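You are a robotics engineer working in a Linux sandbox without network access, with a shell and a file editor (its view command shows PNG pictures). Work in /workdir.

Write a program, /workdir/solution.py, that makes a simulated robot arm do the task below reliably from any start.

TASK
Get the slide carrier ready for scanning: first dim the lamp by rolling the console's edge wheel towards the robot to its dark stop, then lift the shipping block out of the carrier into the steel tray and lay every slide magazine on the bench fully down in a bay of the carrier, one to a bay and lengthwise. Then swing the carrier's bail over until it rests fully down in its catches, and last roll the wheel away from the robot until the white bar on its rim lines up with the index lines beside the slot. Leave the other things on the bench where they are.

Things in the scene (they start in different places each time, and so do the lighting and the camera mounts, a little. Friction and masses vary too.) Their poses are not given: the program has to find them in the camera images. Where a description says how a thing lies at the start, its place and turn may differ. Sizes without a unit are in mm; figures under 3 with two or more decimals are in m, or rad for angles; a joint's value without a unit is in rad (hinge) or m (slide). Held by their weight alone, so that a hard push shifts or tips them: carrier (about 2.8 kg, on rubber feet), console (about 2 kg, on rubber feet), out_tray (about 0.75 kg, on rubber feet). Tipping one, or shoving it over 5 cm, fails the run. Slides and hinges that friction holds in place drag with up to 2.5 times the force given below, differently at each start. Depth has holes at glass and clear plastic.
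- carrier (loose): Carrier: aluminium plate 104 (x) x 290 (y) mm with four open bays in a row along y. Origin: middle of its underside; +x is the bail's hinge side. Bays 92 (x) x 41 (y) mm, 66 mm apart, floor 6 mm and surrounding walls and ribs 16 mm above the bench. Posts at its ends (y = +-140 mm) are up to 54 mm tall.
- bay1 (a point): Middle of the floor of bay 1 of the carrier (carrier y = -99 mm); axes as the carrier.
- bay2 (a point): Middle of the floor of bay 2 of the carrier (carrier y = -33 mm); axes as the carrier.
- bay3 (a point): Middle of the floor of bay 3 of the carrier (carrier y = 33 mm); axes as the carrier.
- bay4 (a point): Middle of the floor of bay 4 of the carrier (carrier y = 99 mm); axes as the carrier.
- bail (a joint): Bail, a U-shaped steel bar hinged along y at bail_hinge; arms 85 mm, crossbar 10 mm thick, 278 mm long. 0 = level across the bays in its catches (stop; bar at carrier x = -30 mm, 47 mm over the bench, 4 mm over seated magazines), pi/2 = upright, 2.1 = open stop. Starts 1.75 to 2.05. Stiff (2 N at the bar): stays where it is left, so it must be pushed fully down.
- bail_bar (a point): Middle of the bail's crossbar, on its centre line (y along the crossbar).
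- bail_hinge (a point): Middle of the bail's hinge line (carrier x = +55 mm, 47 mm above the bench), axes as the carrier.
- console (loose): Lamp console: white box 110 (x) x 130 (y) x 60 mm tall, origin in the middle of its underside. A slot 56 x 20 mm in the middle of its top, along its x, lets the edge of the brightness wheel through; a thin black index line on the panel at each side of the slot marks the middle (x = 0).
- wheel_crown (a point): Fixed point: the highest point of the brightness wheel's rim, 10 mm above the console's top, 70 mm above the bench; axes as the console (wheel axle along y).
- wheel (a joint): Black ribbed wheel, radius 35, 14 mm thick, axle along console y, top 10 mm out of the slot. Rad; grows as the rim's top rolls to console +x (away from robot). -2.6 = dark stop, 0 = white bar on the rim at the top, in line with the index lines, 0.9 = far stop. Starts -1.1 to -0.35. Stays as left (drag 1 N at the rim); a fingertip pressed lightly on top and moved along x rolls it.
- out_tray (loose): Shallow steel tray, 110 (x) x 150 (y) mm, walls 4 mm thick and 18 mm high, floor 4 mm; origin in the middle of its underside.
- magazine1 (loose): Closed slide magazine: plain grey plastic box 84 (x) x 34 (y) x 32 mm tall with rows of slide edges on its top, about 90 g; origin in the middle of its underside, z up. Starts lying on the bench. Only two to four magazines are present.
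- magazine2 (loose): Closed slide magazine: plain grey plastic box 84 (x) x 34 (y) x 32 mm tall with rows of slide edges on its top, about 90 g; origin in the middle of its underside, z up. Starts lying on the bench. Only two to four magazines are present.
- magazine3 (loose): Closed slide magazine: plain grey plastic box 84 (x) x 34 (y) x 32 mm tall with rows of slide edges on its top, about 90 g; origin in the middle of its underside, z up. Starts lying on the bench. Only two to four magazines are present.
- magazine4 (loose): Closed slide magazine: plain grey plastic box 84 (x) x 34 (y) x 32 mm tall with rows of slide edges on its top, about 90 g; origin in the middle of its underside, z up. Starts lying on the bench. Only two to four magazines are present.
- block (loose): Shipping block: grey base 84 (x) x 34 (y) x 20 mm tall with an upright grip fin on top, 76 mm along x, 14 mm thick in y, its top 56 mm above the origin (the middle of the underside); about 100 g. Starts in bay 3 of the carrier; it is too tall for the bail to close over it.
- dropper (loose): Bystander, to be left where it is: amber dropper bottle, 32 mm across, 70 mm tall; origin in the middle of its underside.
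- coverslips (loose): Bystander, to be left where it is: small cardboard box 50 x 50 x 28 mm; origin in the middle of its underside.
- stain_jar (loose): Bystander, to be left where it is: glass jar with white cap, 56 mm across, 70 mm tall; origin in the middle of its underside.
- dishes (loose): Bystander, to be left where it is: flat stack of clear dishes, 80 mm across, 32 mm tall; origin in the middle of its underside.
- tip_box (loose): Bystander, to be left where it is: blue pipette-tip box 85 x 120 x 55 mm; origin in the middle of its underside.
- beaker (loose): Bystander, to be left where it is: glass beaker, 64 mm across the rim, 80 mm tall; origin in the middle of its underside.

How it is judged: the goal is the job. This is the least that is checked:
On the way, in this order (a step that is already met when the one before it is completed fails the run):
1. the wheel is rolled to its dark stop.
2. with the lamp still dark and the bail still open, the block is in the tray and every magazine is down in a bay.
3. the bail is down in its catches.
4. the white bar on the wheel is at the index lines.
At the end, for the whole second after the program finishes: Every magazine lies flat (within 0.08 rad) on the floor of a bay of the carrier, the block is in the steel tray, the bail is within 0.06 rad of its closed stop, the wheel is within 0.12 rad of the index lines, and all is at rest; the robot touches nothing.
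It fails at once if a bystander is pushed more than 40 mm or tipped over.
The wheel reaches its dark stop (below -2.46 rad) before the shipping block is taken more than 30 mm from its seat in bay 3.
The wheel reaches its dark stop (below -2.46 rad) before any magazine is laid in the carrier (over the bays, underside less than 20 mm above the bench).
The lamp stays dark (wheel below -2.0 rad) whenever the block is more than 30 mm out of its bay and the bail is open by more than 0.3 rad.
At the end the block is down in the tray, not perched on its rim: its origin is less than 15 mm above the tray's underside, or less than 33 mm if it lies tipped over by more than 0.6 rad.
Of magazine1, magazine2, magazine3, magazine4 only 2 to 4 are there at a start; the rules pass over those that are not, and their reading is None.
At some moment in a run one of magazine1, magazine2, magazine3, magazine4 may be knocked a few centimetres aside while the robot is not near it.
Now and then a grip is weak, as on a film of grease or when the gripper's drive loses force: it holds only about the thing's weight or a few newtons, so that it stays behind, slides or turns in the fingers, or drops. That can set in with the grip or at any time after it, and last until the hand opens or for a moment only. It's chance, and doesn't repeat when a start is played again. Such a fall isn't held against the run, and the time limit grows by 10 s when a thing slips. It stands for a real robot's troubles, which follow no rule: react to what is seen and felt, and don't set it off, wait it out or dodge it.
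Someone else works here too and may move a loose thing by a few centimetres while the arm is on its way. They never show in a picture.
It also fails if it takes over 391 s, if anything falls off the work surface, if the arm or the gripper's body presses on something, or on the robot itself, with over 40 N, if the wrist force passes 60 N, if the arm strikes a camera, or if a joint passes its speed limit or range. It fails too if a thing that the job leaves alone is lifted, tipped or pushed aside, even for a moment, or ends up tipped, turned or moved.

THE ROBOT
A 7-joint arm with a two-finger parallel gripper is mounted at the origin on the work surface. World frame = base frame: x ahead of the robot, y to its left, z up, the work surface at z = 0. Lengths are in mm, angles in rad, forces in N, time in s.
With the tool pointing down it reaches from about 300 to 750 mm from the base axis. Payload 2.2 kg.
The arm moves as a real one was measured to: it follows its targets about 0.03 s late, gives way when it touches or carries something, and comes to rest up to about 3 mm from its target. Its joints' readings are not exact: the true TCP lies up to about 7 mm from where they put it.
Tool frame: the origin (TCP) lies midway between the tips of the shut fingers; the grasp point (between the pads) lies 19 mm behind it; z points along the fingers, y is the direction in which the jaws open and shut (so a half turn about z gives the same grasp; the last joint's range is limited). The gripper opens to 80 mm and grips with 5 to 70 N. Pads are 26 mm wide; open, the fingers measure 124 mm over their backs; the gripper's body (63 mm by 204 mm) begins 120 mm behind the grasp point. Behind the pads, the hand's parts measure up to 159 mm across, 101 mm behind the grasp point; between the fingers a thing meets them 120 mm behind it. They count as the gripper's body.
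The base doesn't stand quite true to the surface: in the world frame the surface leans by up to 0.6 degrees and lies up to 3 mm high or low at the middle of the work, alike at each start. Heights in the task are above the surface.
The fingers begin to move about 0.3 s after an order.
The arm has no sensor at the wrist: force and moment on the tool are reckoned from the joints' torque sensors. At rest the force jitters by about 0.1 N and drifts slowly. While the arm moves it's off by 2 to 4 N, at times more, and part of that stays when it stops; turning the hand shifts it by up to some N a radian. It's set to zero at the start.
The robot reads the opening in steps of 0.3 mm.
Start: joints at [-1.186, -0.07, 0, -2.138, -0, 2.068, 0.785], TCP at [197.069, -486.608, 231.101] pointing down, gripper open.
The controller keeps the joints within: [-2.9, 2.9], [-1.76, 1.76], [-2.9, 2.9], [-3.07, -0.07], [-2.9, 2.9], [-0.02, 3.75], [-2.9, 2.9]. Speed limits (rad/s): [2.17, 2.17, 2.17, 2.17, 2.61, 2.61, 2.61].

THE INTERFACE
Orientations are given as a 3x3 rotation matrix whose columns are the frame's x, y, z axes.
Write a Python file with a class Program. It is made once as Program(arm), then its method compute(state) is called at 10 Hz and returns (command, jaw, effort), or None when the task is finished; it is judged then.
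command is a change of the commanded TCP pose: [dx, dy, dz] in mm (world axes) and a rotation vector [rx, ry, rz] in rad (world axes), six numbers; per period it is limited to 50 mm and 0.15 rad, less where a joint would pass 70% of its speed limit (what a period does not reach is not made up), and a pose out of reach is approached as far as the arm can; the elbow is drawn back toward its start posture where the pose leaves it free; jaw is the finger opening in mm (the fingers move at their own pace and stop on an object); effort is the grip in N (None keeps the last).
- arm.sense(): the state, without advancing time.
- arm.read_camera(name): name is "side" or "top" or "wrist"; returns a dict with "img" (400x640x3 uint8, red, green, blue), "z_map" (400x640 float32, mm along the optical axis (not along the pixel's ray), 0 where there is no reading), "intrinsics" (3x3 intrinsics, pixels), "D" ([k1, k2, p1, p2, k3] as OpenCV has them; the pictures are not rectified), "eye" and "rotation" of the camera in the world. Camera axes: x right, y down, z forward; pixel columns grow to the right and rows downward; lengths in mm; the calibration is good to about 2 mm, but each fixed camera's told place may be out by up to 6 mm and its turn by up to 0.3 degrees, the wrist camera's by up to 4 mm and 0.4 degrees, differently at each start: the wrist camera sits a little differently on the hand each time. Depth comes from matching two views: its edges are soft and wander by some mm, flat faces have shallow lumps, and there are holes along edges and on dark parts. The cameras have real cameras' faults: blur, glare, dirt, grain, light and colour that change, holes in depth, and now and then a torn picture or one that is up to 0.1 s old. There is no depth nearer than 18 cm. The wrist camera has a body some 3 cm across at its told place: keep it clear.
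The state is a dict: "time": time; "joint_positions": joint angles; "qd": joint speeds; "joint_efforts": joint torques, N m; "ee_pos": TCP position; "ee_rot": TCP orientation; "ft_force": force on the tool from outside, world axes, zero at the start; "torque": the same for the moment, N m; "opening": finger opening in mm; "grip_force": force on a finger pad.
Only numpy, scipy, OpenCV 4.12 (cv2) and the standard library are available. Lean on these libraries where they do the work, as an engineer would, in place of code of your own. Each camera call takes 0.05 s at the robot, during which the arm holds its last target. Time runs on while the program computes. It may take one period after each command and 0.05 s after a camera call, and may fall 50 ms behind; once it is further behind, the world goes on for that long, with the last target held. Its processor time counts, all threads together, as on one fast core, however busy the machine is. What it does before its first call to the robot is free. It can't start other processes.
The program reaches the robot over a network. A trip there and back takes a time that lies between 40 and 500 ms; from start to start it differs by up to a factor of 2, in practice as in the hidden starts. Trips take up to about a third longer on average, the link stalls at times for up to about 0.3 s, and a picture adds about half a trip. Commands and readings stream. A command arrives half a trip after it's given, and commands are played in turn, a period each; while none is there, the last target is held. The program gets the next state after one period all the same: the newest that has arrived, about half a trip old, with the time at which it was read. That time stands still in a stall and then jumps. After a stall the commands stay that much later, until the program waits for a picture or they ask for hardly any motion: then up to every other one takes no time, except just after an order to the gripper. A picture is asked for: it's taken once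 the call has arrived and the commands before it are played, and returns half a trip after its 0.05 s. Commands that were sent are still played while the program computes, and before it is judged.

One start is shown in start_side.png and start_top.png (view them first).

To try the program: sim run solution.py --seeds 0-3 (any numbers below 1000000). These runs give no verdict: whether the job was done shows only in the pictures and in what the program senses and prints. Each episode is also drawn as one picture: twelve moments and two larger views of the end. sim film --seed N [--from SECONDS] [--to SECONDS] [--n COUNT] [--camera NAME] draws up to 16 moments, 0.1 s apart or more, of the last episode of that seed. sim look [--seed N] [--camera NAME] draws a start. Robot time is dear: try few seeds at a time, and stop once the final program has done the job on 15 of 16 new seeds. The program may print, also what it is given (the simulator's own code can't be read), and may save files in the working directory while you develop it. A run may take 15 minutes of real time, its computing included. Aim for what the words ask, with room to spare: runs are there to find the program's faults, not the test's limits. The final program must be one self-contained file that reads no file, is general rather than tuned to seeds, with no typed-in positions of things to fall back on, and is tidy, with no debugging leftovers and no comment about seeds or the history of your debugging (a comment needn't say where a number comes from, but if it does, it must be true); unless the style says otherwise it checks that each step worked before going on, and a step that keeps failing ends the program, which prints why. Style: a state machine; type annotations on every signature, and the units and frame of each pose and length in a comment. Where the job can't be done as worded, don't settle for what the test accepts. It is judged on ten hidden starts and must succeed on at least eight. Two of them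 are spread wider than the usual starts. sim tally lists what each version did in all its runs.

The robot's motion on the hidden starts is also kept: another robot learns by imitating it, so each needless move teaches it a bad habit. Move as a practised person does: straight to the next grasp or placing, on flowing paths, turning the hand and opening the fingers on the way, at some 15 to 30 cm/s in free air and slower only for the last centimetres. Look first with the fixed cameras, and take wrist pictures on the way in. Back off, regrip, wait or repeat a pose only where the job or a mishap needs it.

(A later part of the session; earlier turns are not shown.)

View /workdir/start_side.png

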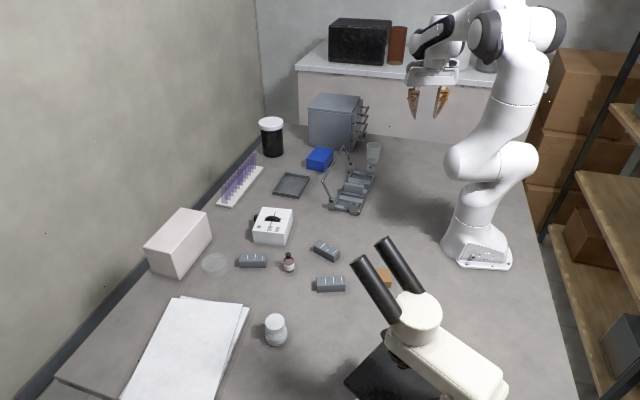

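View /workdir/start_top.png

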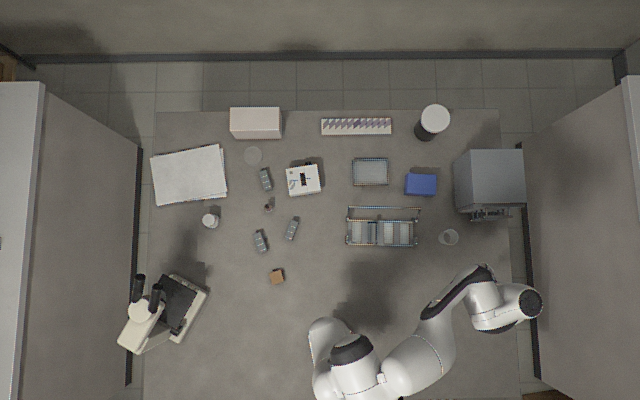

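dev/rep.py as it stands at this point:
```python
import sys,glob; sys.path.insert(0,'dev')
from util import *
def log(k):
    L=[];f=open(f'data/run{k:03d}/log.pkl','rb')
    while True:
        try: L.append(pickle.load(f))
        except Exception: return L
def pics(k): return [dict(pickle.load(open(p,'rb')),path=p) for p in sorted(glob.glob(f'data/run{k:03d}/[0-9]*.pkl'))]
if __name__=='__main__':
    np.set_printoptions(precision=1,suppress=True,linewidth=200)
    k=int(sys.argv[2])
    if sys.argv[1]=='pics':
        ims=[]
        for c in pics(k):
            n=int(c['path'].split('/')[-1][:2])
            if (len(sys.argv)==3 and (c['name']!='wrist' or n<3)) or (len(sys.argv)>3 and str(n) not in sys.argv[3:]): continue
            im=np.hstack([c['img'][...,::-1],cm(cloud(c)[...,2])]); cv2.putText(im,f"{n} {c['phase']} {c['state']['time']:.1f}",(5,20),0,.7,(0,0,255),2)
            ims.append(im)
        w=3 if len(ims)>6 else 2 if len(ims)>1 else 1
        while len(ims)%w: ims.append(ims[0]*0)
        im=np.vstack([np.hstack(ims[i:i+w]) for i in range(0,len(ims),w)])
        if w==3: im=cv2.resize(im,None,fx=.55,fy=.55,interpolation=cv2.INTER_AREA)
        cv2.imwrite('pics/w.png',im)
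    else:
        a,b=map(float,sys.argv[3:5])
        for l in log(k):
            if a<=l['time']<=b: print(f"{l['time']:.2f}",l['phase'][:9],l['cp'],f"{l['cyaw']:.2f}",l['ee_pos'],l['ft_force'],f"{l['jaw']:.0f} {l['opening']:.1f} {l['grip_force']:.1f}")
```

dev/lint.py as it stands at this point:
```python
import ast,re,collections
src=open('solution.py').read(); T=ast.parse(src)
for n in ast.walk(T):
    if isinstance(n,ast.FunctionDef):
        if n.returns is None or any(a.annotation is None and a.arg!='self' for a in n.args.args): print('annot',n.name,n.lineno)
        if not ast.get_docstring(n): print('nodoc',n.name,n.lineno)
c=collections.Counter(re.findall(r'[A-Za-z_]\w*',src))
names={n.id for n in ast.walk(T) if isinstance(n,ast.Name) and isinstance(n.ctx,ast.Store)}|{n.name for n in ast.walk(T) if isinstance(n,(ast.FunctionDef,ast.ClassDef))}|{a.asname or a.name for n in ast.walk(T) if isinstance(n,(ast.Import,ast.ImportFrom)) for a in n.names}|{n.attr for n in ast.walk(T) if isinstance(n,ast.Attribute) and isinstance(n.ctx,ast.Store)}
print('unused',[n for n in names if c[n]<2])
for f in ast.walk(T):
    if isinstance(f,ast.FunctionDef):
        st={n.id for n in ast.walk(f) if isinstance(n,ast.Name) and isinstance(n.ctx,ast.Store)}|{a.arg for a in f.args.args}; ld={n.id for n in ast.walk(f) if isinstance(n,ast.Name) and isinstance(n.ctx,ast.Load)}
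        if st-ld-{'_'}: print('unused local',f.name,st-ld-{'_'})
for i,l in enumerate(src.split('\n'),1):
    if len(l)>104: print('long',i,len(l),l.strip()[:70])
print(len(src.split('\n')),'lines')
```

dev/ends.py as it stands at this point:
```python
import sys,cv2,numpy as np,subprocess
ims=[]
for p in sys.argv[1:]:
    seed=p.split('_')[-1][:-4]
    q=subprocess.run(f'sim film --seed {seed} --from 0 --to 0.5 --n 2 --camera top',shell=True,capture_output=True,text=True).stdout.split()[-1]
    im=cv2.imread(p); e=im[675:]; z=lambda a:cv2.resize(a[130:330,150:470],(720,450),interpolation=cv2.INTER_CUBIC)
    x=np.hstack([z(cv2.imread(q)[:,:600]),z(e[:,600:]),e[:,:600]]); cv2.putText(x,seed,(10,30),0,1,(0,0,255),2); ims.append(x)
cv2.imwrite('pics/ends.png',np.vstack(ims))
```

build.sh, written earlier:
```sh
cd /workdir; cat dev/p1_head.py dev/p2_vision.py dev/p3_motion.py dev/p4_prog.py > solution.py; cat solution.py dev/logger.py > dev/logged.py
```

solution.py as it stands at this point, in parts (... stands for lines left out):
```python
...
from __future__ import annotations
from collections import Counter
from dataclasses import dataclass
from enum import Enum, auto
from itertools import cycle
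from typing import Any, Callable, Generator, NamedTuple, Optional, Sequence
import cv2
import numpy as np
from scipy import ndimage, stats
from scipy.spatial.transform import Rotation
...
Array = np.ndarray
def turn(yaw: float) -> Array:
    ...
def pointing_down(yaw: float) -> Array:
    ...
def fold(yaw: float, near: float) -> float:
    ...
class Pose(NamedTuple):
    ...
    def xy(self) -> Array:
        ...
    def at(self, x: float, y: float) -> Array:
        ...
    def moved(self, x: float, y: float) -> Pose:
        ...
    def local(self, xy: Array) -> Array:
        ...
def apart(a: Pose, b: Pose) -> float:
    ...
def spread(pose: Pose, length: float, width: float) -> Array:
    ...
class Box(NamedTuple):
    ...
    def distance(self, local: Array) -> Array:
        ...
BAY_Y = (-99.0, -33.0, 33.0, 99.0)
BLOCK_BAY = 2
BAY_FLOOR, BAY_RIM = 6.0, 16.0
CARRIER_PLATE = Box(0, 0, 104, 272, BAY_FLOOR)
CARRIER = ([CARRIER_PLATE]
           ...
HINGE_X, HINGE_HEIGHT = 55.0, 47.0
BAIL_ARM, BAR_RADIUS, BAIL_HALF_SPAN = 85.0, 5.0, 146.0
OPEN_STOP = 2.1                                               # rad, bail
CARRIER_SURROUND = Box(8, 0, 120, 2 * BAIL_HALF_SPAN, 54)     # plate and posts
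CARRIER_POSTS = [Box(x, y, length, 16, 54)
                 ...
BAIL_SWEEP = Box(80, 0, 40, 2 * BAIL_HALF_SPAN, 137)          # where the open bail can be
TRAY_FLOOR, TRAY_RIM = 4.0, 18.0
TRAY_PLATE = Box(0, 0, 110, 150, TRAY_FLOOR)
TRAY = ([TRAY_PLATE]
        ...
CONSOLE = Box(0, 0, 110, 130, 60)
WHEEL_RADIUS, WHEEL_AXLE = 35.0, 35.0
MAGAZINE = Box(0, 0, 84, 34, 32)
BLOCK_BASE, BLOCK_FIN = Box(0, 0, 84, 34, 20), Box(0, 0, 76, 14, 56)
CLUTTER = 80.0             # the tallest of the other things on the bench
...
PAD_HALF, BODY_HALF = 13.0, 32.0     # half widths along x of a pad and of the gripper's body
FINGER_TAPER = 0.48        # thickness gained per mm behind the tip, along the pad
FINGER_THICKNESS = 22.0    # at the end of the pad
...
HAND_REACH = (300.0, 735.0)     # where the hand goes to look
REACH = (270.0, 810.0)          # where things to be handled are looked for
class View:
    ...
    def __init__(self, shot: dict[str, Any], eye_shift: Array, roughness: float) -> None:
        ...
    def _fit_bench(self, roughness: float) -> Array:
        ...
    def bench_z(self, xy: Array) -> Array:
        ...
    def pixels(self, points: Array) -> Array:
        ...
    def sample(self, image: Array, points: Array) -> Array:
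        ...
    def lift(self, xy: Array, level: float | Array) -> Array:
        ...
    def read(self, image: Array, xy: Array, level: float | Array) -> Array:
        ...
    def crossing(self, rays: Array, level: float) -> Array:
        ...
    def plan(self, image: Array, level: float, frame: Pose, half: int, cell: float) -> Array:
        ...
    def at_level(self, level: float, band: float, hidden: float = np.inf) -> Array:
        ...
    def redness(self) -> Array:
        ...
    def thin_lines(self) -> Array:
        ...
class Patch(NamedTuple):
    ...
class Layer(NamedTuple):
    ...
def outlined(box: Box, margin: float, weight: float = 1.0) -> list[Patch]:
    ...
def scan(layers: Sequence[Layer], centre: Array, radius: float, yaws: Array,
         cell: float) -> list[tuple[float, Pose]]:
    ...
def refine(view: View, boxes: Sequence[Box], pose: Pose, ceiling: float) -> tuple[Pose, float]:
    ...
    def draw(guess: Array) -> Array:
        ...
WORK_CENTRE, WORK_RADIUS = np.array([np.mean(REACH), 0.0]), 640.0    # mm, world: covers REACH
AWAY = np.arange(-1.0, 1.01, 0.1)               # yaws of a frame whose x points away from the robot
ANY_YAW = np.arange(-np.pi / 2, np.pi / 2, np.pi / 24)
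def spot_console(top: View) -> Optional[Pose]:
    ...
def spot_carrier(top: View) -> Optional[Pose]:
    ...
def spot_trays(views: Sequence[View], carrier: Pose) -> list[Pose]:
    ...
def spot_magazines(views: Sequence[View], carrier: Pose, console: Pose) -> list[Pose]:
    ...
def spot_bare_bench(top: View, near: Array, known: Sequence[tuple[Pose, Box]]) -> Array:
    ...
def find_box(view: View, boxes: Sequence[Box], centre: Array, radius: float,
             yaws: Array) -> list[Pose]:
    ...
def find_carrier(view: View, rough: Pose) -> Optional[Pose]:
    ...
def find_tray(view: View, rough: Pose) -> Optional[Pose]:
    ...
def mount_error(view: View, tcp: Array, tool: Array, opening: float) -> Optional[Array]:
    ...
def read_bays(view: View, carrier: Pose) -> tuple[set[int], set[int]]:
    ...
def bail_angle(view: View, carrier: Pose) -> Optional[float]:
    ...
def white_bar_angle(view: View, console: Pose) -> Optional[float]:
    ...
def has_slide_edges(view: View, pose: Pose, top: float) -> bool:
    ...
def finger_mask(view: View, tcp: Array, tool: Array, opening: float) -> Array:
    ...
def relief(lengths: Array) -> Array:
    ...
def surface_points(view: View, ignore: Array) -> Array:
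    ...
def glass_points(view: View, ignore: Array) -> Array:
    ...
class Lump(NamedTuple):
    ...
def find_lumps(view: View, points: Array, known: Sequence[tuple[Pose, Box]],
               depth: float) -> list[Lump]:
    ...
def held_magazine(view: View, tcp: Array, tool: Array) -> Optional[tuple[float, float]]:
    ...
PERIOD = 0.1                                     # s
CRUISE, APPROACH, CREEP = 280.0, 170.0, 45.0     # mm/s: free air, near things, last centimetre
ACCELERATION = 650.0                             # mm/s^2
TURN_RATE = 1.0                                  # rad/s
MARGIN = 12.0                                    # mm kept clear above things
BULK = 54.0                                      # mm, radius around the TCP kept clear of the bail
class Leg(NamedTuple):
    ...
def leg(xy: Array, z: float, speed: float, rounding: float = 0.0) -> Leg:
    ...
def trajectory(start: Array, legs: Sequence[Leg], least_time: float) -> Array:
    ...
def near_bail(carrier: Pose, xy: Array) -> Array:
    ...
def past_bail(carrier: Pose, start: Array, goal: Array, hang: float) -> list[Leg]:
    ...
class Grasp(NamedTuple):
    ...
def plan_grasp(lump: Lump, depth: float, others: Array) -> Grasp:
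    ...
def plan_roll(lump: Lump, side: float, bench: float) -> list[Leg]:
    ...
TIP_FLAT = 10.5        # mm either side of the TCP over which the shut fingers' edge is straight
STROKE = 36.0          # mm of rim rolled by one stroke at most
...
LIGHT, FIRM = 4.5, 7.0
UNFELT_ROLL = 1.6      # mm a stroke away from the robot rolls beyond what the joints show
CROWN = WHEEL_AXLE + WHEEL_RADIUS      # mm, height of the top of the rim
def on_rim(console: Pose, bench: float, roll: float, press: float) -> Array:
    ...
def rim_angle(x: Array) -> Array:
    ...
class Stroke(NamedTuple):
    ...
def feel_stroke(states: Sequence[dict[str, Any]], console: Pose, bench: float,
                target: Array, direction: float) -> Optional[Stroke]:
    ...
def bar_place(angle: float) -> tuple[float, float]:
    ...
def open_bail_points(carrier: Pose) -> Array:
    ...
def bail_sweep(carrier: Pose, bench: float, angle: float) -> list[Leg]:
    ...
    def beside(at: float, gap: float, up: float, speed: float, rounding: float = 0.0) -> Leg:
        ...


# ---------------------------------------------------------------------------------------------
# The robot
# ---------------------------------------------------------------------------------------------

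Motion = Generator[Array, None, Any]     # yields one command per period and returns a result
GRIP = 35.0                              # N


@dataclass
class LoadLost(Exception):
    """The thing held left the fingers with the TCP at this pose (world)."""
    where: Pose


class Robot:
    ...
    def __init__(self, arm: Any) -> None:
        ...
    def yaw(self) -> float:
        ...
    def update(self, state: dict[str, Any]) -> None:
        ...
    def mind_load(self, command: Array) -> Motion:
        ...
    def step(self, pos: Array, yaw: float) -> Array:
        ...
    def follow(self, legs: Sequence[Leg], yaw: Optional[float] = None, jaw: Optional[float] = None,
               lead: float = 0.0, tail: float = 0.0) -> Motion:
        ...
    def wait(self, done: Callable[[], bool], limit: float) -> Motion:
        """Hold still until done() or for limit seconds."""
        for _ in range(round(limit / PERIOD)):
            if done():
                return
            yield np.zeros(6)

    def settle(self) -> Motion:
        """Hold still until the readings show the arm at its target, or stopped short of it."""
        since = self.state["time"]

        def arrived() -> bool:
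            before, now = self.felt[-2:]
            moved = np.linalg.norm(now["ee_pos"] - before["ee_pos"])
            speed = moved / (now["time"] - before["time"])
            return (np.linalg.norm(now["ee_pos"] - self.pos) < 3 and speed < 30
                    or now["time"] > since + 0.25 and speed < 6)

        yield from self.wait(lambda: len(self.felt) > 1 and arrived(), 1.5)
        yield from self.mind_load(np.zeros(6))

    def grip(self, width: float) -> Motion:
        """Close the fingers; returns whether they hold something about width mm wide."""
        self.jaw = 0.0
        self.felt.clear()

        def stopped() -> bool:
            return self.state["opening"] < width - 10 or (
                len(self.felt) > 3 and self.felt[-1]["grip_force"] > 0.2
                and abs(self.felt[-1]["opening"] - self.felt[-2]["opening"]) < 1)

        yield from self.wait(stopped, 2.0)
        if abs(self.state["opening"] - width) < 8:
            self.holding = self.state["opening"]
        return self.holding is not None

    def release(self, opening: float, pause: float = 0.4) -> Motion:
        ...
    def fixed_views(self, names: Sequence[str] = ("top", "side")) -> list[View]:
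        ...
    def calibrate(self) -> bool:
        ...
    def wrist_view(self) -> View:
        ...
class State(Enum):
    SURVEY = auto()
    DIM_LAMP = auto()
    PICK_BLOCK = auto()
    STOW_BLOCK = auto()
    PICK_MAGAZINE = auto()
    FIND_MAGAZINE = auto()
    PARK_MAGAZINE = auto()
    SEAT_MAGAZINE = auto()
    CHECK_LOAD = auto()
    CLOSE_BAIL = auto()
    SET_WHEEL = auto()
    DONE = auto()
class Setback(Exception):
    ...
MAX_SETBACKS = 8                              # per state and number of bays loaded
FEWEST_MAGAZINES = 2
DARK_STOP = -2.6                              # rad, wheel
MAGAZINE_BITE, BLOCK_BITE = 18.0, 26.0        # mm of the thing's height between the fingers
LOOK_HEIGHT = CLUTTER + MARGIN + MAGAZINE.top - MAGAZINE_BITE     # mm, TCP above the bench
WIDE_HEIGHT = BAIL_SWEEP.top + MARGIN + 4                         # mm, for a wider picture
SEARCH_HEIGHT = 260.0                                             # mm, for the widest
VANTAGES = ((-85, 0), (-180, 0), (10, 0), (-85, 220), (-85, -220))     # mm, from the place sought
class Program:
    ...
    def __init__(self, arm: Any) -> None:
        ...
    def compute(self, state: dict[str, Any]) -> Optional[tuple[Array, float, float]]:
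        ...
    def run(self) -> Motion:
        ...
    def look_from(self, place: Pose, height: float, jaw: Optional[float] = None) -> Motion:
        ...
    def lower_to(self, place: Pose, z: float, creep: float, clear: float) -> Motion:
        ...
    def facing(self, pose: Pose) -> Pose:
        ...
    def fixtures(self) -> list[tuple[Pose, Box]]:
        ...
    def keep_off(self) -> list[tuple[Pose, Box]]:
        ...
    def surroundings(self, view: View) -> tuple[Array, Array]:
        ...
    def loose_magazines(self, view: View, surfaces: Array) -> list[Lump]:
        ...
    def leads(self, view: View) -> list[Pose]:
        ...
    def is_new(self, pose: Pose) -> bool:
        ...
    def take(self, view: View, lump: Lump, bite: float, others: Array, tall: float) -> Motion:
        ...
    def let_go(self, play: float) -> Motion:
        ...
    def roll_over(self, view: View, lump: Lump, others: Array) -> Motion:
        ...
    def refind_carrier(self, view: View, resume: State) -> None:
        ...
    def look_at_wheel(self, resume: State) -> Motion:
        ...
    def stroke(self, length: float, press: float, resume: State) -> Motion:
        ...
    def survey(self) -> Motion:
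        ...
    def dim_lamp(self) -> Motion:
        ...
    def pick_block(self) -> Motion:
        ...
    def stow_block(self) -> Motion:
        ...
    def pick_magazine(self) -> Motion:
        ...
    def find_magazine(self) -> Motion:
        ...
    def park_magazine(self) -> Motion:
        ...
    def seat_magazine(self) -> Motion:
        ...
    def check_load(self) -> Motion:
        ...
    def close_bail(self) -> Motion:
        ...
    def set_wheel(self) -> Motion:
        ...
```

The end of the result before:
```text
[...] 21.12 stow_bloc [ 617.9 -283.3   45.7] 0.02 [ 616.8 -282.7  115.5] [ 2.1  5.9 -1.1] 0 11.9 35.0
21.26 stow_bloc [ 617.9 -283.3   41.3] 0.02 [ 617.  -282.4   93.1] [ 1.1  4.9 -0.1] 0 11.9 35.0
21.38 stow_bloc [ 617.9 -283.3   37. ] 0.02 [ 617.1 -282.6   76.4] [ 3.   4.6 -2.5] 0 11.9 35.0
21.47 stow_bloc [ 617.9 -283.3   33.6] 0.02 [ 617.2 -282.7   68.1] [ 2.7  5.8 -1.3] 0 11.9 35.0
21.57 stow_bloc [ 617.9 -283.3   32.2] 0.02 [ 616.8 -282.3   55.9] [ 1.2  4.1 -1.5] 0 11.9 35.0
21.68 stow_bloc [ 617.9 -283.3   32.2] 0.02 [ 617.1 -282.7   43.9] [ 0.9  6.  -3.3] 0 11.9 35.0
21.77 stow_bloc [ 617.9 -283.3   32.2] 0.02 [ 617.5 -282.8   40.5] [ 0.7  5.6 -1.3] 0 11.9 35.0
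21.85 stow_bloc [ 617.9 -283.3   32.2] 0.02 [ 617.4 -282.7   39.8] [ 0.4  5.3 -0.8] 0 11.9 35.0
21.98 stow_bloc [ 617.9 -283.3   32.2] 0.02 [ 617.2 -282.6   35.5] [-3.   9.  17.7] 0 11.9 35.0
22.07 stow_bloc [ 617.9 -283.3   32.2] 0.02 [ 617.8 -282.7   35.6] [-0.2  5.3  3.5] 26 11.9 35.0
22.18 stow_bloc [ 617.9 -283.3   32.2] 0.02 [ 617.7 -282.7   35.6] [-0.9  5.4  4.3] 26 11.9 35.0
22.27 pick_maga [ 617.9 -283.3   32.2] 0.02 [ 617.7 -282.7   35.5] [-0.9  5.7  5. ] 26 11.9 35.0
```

```bash
cd /workdir && python3 - <<'E'
import sys; sys.path.insert(0,'dev'); sys.path.insert(0,'.')
from rep import *
from solution import *
np.set_printoptions(precision=1,suppress=True,linewidth=200)
P=pics(24); con=Pose(*P[4]['known']['console']); print(con)
for l in log(24):
    if l['time']<14 and l['ee_pos'][2]<78:
        print(f"{l['time']:.2f}",con.local(l['cp'][:2]),f"{l['cp'][2]:.1f} |",con.local(l['ee_pos'][:2]),f"{l['ee_pos'][2]:.1f}",l['ft_force'],f"{l['grip_force']:.1f} {l['opening']:.1f}")
E
p=$(sim film --seed 216 --from 6.6 --to 13.35 --n 16 --camera wrist | awk '{print $NF}'); cp $p pics/w.png
```

View /workdir/pics/w.png

```text
Pose(x=np.float64(618.073600161946), y=np.float64(73.43857368962587), yaw=np.float64(-0.01939758212568423))
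6.97 [4.3 0. ] 58.7 | [7.4 0.5] 76.7 [2.8 5.4 0.1] 0.0 0.6
7.08 [-1. -0.] 58.7 | [9.7 0.6] 71.0 [1.1 5.8 4.3] 1.6 0.6
7.17 [-6.3  0. ] 58.7 | [10.1  0.6] 70.1 [1.4 5.1 7.9] 3.0 0.6
7.28 [-11.6   0. ] 58.5 | [11.2  0.6] 68.6 [ 2.2  5.7 13.3] 6.3 0.6
7.37 [-16.8  -0. ] 57.8 | [11.9  0.6] 67.8 [ 1.7  4.7 15.7] 7.7 0.6
7.46 [-20.8   0. ] 56.7 | [10.9  0.6] 67.8 [ 5.6  4.6 15.6] 7.1 0.6
7.58 [-22.1   0. ] 56.1 | [4.3 0.8] 68.3 [ 3.9  6.3 15.9] 7.8 0.6
7.68 [-22.1   0. ] 56.1 | [-2.4  1. ] 68.5 [ 3.4  2.9 14.9] 7.6 0.6
7.77 [-22.1   0. ] 56.1 | [-7.2  1.1] 67.9 [ 3.9  5.3 14.2] 7.8 0.6
7.87 [-22.1   0. ] 56.1 | [-13.3   4.9] 66.5 [-0.  12.3 14.5] 9.1 0.6
7.98 [-22.1   0. ] 56.1 | [-20.2   8.7] 60.7 [-1.1 14.1 17.1] 12.1 0.6
8.08 [-22.1   0. ] 56.1 | [-20.6   8.7] 61.3 [ 3.8 13.2  6.2] 6.3 0.6
8.18 [-22.1   0. ] 57.8 | [-20.5   8.8] 61.2 [ 1.9 14.1  8.4] 7.0 0.6
8.27 [-22.1   0. ] 64.2 | [-20.5   8.8] 61.2 [ 2.  13.8  8.2] 6.9 0.6
8.38 [-20.7   0. ] 73.4 | [-20.6   8.8] 61.2 [ 2.3 13.8  8.3] 6.8 0.6
8.46 [-14.1   0. ] 78.6 | [-20.6   8.8] 61.2 [ 2.3 14.   8.1] 6.8 0.6
8.57 [-2.5  0. ] 79.5 | [-20.5   8.8] 61.3 [ 2.5 14.2  7.2] 6.3 0.6
8.68 [6.9 0. ] 77.8 | [-20.4   8.8] 61.9 [ 2.1 14.8  2. ] 4.5 0.6
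8.77 [10.2  0. ] 73.4 | [-20.7   8. ] 64.1 [ 1.2 12.4 -1.7] 3.0 0.6
8.88 [10.5  0. ] 68.0 | [-19.4   2.7] 74.1 [-0.1  6.8 -0.3] 0.0 0.6
9.17 [-1.3  0. ] 64.0 | [7.3 0.9] 77.4 [ 3.6  5.6 -1. ] 0.0 0.6
9.28 [-6.8  0. ] 64.0 | [10.6 -0.1] 70.7 [2.5 6.1 3.2] 1.8 0.6
9.38 [-12.2  -0. ] 63.8 | [10.8  0.3] 70.1 [0.5 5.7 7.4] 2.5 0.6
9.48 [-17.6  -0. ] 63.0 | [10.4  0.3] 69.1 [ 3.1  5.4 10.5] 4.7 0.6
9.56 [-21.7   0. ] 61.8 | [9.1 0.3] 69.3 [5.2 6.1 8.8] 4.1 0.6
9.68 [-23.2   0. ] 61.2 | [2.  0.3] 69.6 [4.3 5.4 9.9] 4.2 0.6
9.78 [-23.2   0. ] 61.2 | [-4.3  0.4] 69.6 [1.5 4.5 8.1] 4.1 0.6
9.88 [-23.2   0. ] 61.2 | [-10.2   0.4] 68.9 [2.6 5.5 9.7] 4.1 0.6
9.98 [-23.2   0. ] 61.2 | [-16.4   0.4] 67.6 [0.7 4.3 9. ] 3.7 0.6
10.06 [-23.2   0. ] 61.2 | [-20.5   0.4] 66.1 [-0.6 11.8  8. ] 12.5 0.6
10.18 [-23.2   0. ] 61.2 | [-23.    7.2] 64.3 [2.2 9.6 1.4] 2.0 0.6
10.26 [-23.2   0. ] 61.2 | [-22.9   6.5] 64.0 [ 0.8 13.2  2.4] 4.2 0.6
10.38 [-23.2   0. ] 62.8 | [-22.9   6.5] 64.0 [ 0.2 13.3  3.2] 4.2 0.6
10.48 [-23.1   0. ] 69.1 | [-23.    6.6] 63.9 [ 0.1 13.7  3.4] 4.1 0.6
10.57 [-20.3   0. ] 76.8 | [-23.    6.6] 63.9 [ 0.2 13.7  3.5] 4.2 0.6
10.68 [-11.4  -0. ] 80.1 | [-23.    6.6] 63.9 [ 0.2 13.8  3.3] 4.2 0.6
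10.77 [0.6 0. ] 80.1 | [-23.    6.6] 64.0 [ 0.1 13.7  2.7] 4.1 0.6
10.88 [8.3 0. ] 77.8 | [-22.8   6.6] 64.8 [-0.3 13.3 -0.6] 3.0 0.6
10.98 [10.4  0. ] 72.8 | [-22.4   4.9] 68.9 [-1.5  8.8 -3.1] 0.1 0.6
11.38 [-0.3  0. ] 62.3 | [10.   0.4] 75.4 [ 4.1  4.8 -0.1] 0.0 0.6
11.48 [-5.8 -0. ] 62.3 | [10.4 -0.3] 70.7 [3.6 4.  2. ] 1.6 0.6
11.57 [-11.2  -0. ] 62.2 | [10.7  0. ] 70.1 [1.5 4.9 6.2] 2.5 0.6
11.68 [-16.6   0. ] 61.5 | [10.4 -0.1] 68.7 [ 1.9  3.8 11. ] 5.6 0.6
11.78 [-20.7   0. ] 60.4 | [ 9.2 -0.1] 68.9 [ 5.3  3.1 10.8] 5.0 0.6
11.88 [-22.1   0. ] 59.8 | [ 4.1 -0.1] 69.0 [4.6 4.3 9.8] 5.4 0.6
11.97 [-22.1   0. ] 59.8 | [ 0.9 -0. ] 69.3 [ 8.2  5.7 10.3] 4.6 0.6
12.07 [-22.1   0. ] 59.8 | [-2.9  0.1] 69.1 [7.1 5.6 8.2] 4.6 0.6
12.18 [-22.1   0. ] 59.8 | [-9.   0.2] 68.6 [ 7.8  2.9 10.1] 4.8 0.6
12.28 [-22.1   0. ] 59.8 | [-12.8   0.3] 67.9 [ 5.3  4.  10.8] 5.2 0.6
12.38 [-22.1   0. ] 59.8 | [-14.7   1.2] 67.1 [ 6.5 16.6  7.6] 11.9 0.6
12.47 [-22.1   0. ] 59.8 | [-18.5   7.5] 65.2 [2.3 8.9 3.1] 1.2 0.6
12.58 [-22.1   0. ] 59.8 | [-20.6   6.9] 63.2 [ 1.2 12.   4.8] 4.2 0.6
12.68 [-22.1   0. ] 61.3 | [-20.8   6.9] 63.3 [ 1.5 12.4  4.8] 4.2 0.6
12.78 [-22.1   0. ] 67.3 | [-20.8   6.9] 63.3 [ 1.8 12.5  5. ] 4.2 0.6
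12.88 [-23.3   0. ] 79.2 | [-20.8   6.9] 63.2 [ 2.2 12.4  4.9] 4.2 0.6
12.97 [-28.2   0.1] 92.5 | [-20.8   6.9] 63.3 [ 2.3 12.2  5.1] 4.2 0.6
13.07 [-38.9   0.4] 102.1 | [-20.8   6.9] 63.2 [ 2.3 12.2  5.3] 4.2 0.6
13.18 [-55.8   0.8] 106.4 | [-20.7   6.9] 63.8 [ 2.7 11.8  1.7] 3.4 0.6
13.27 [-78.7   1.3] 107.6 | [-21.1   6.1] 66.4 [ 2.5 10.  -0.9] 2.0 0.6
```

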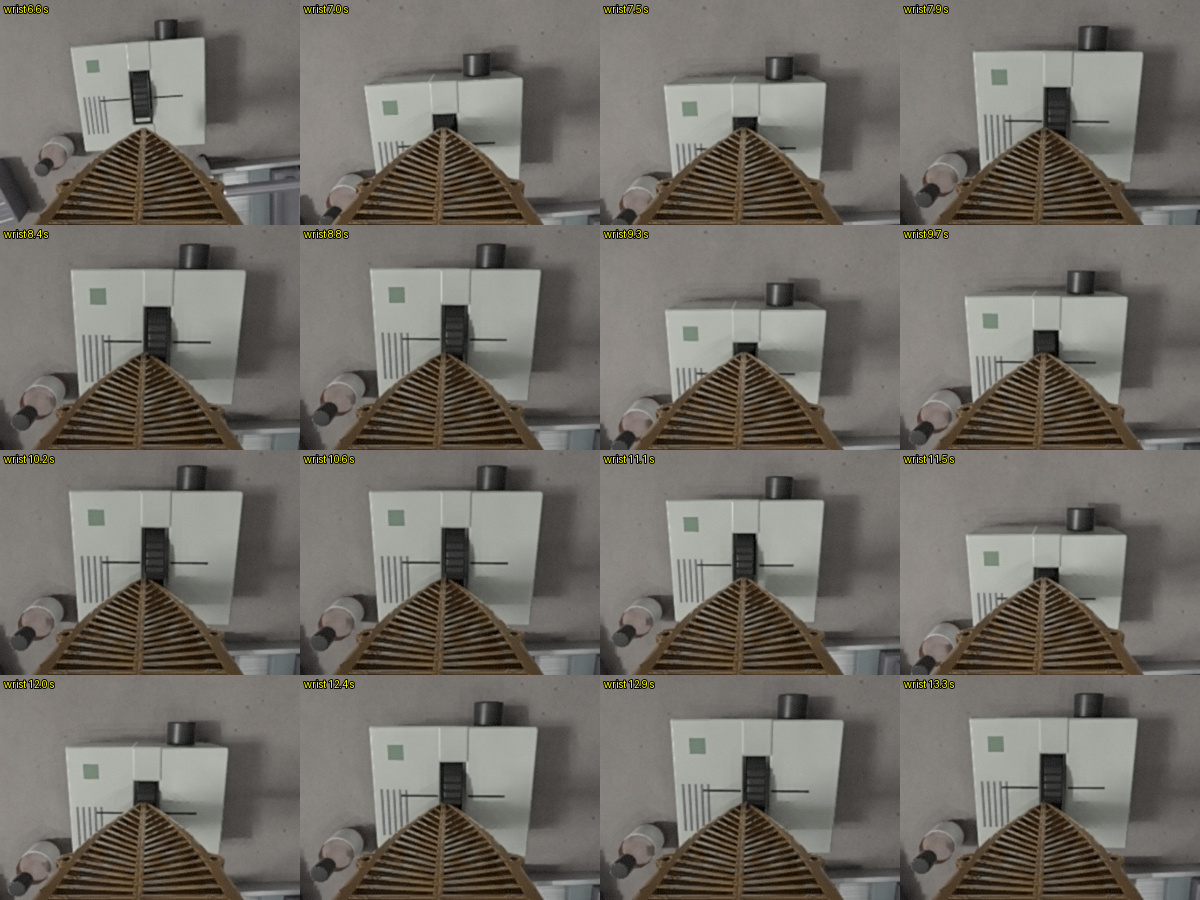

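```bash
cd /workdir && python3 - <<'E'
def between(path,a,b,new):
    s=open(path).read(); i=s.index(a); j=s.index(b,i); open(path,'w').write(s[:i]+new+s[j:])
def sub(path,a,b):
    s=open(path).read(); assert s.count(a)==1,(path,a,s.count(a)); open(path,'w').write(s.replace(a,b))
P='dev/p4_prog.py'
between(P,'    def settle(self)','    def grip(self','''    def settle(self) -> Motion:
        """Hold still until the readings show the arm at its target, or stopped short of it.

        Well short of it, the arm must stand for longer than a stall of the link would make it.
        """
        since = self.state["time"]

        def arrived() -> bool:
            now = self.felt[-1]
            gap = np.linalg.norm(now["ee_pos"] - self.pos)
            then = now["time"] - (STALL if gap > 5.5 else 0.0) - PERIOD / 2
            before = next((old for old in reversed(self.felt) if old["time"] <= then), self.felt[0])
            moved = np.linalg.norm(now["ee_pos"] - before["ee_pos"])
            return gap < 3 and moved < 3 or now["time"] > since + 0.25 and moved < 0.7

        yield from self.wait(lambda: len(self.felt) > 1 and arrived(), 2.0)
        yield from self.mind_load(np.zeros(6))

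''')
sub(P,"GRIP = 35.0                              # N\n","GRIP = 35.0                              # N\nSTALL = 0.3                              # s for which the link to the robot may stall\n")
E
sh dev/build.sh; python3 dev/lint.py | grep -v nodoc; awk 'length>100{print FNR": "length}' solution.py; md5sum solution.py && sim run solution.py --seeds 115-118 2>&1 | tee dev/runs5.txt | grep -v drawn; python3 dev/ends.py $(grep -o '/workdir/pics/film[^ ]*png' dev/runs5.txt); sim tally | tail -1
```

View /workdir/pics/ends.png

```text
unused ['compute', 'Program', 'annotations']
unused local wait {'self'}
1588 lines
b831823dbdb77af9cd92d5da63644da5  solution.py
seed 115: ran (83.73 s, 0.33 s of it while the program computed)
  peaks (forces smoothed over 0.04 s; joint_speed as a share of its limit): {'wrist_N': 13.22, 'joint_speed': 0.43}; upsets: ['magazine1 knocked at 32.0 s']
  printed:
    81.7 s: done, 4 magazines loaded.
seed 116: ran (75.98 s, 0.4 s of it while the program computed)
  peaks (forces smoothed over 0.04 s; joint_speed as a share of its limit): {'wrist_N': 15.44, 'joint_speed': 0.51}; upsets: ['magazine3 knocked at 44.2 s']
  printed:
    46.8 s, PICK_MAGAZINE: the magazine lies too far aside to judge the grasp
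    74.1 s: done, 3 magazines loaded.
seed 117: ran (56.53 s, 0.47 s of it while the program computed)
  peaks (forces smoothed over 0.04 s; joint_speed as a share of its limit): {'wrist_N': 10.99, 'joint_speed': 0.56}; upsets: ['magazine2 was moved 29 mm at 4.6 s', 'magazine2 knocked at 47.4 s']
  printed:
    54.7 s: done, 2 magazines loaded.
seed 118: ran (74.84 s, 0.41 s of it while the program computed)
  peaks (forces smoothed over 0.04 s; joint_speed as a share of its limit): {'wrist_N': 12.59, 'joint_speed': 0.4}; upsets: ['magazine1 was moved 15 mm at 4.2 s', 'magazine3 knocked at 22.0 s']
  printed:
    73.0 s: done, 3 magazines loaded.
4 run
version 21, solution.py as it stands: 4 runs, on seeds 115-118; peak wrist force 15 N, highest fall 0 mm, largest shift of a thing to be left alone 8 mm
```

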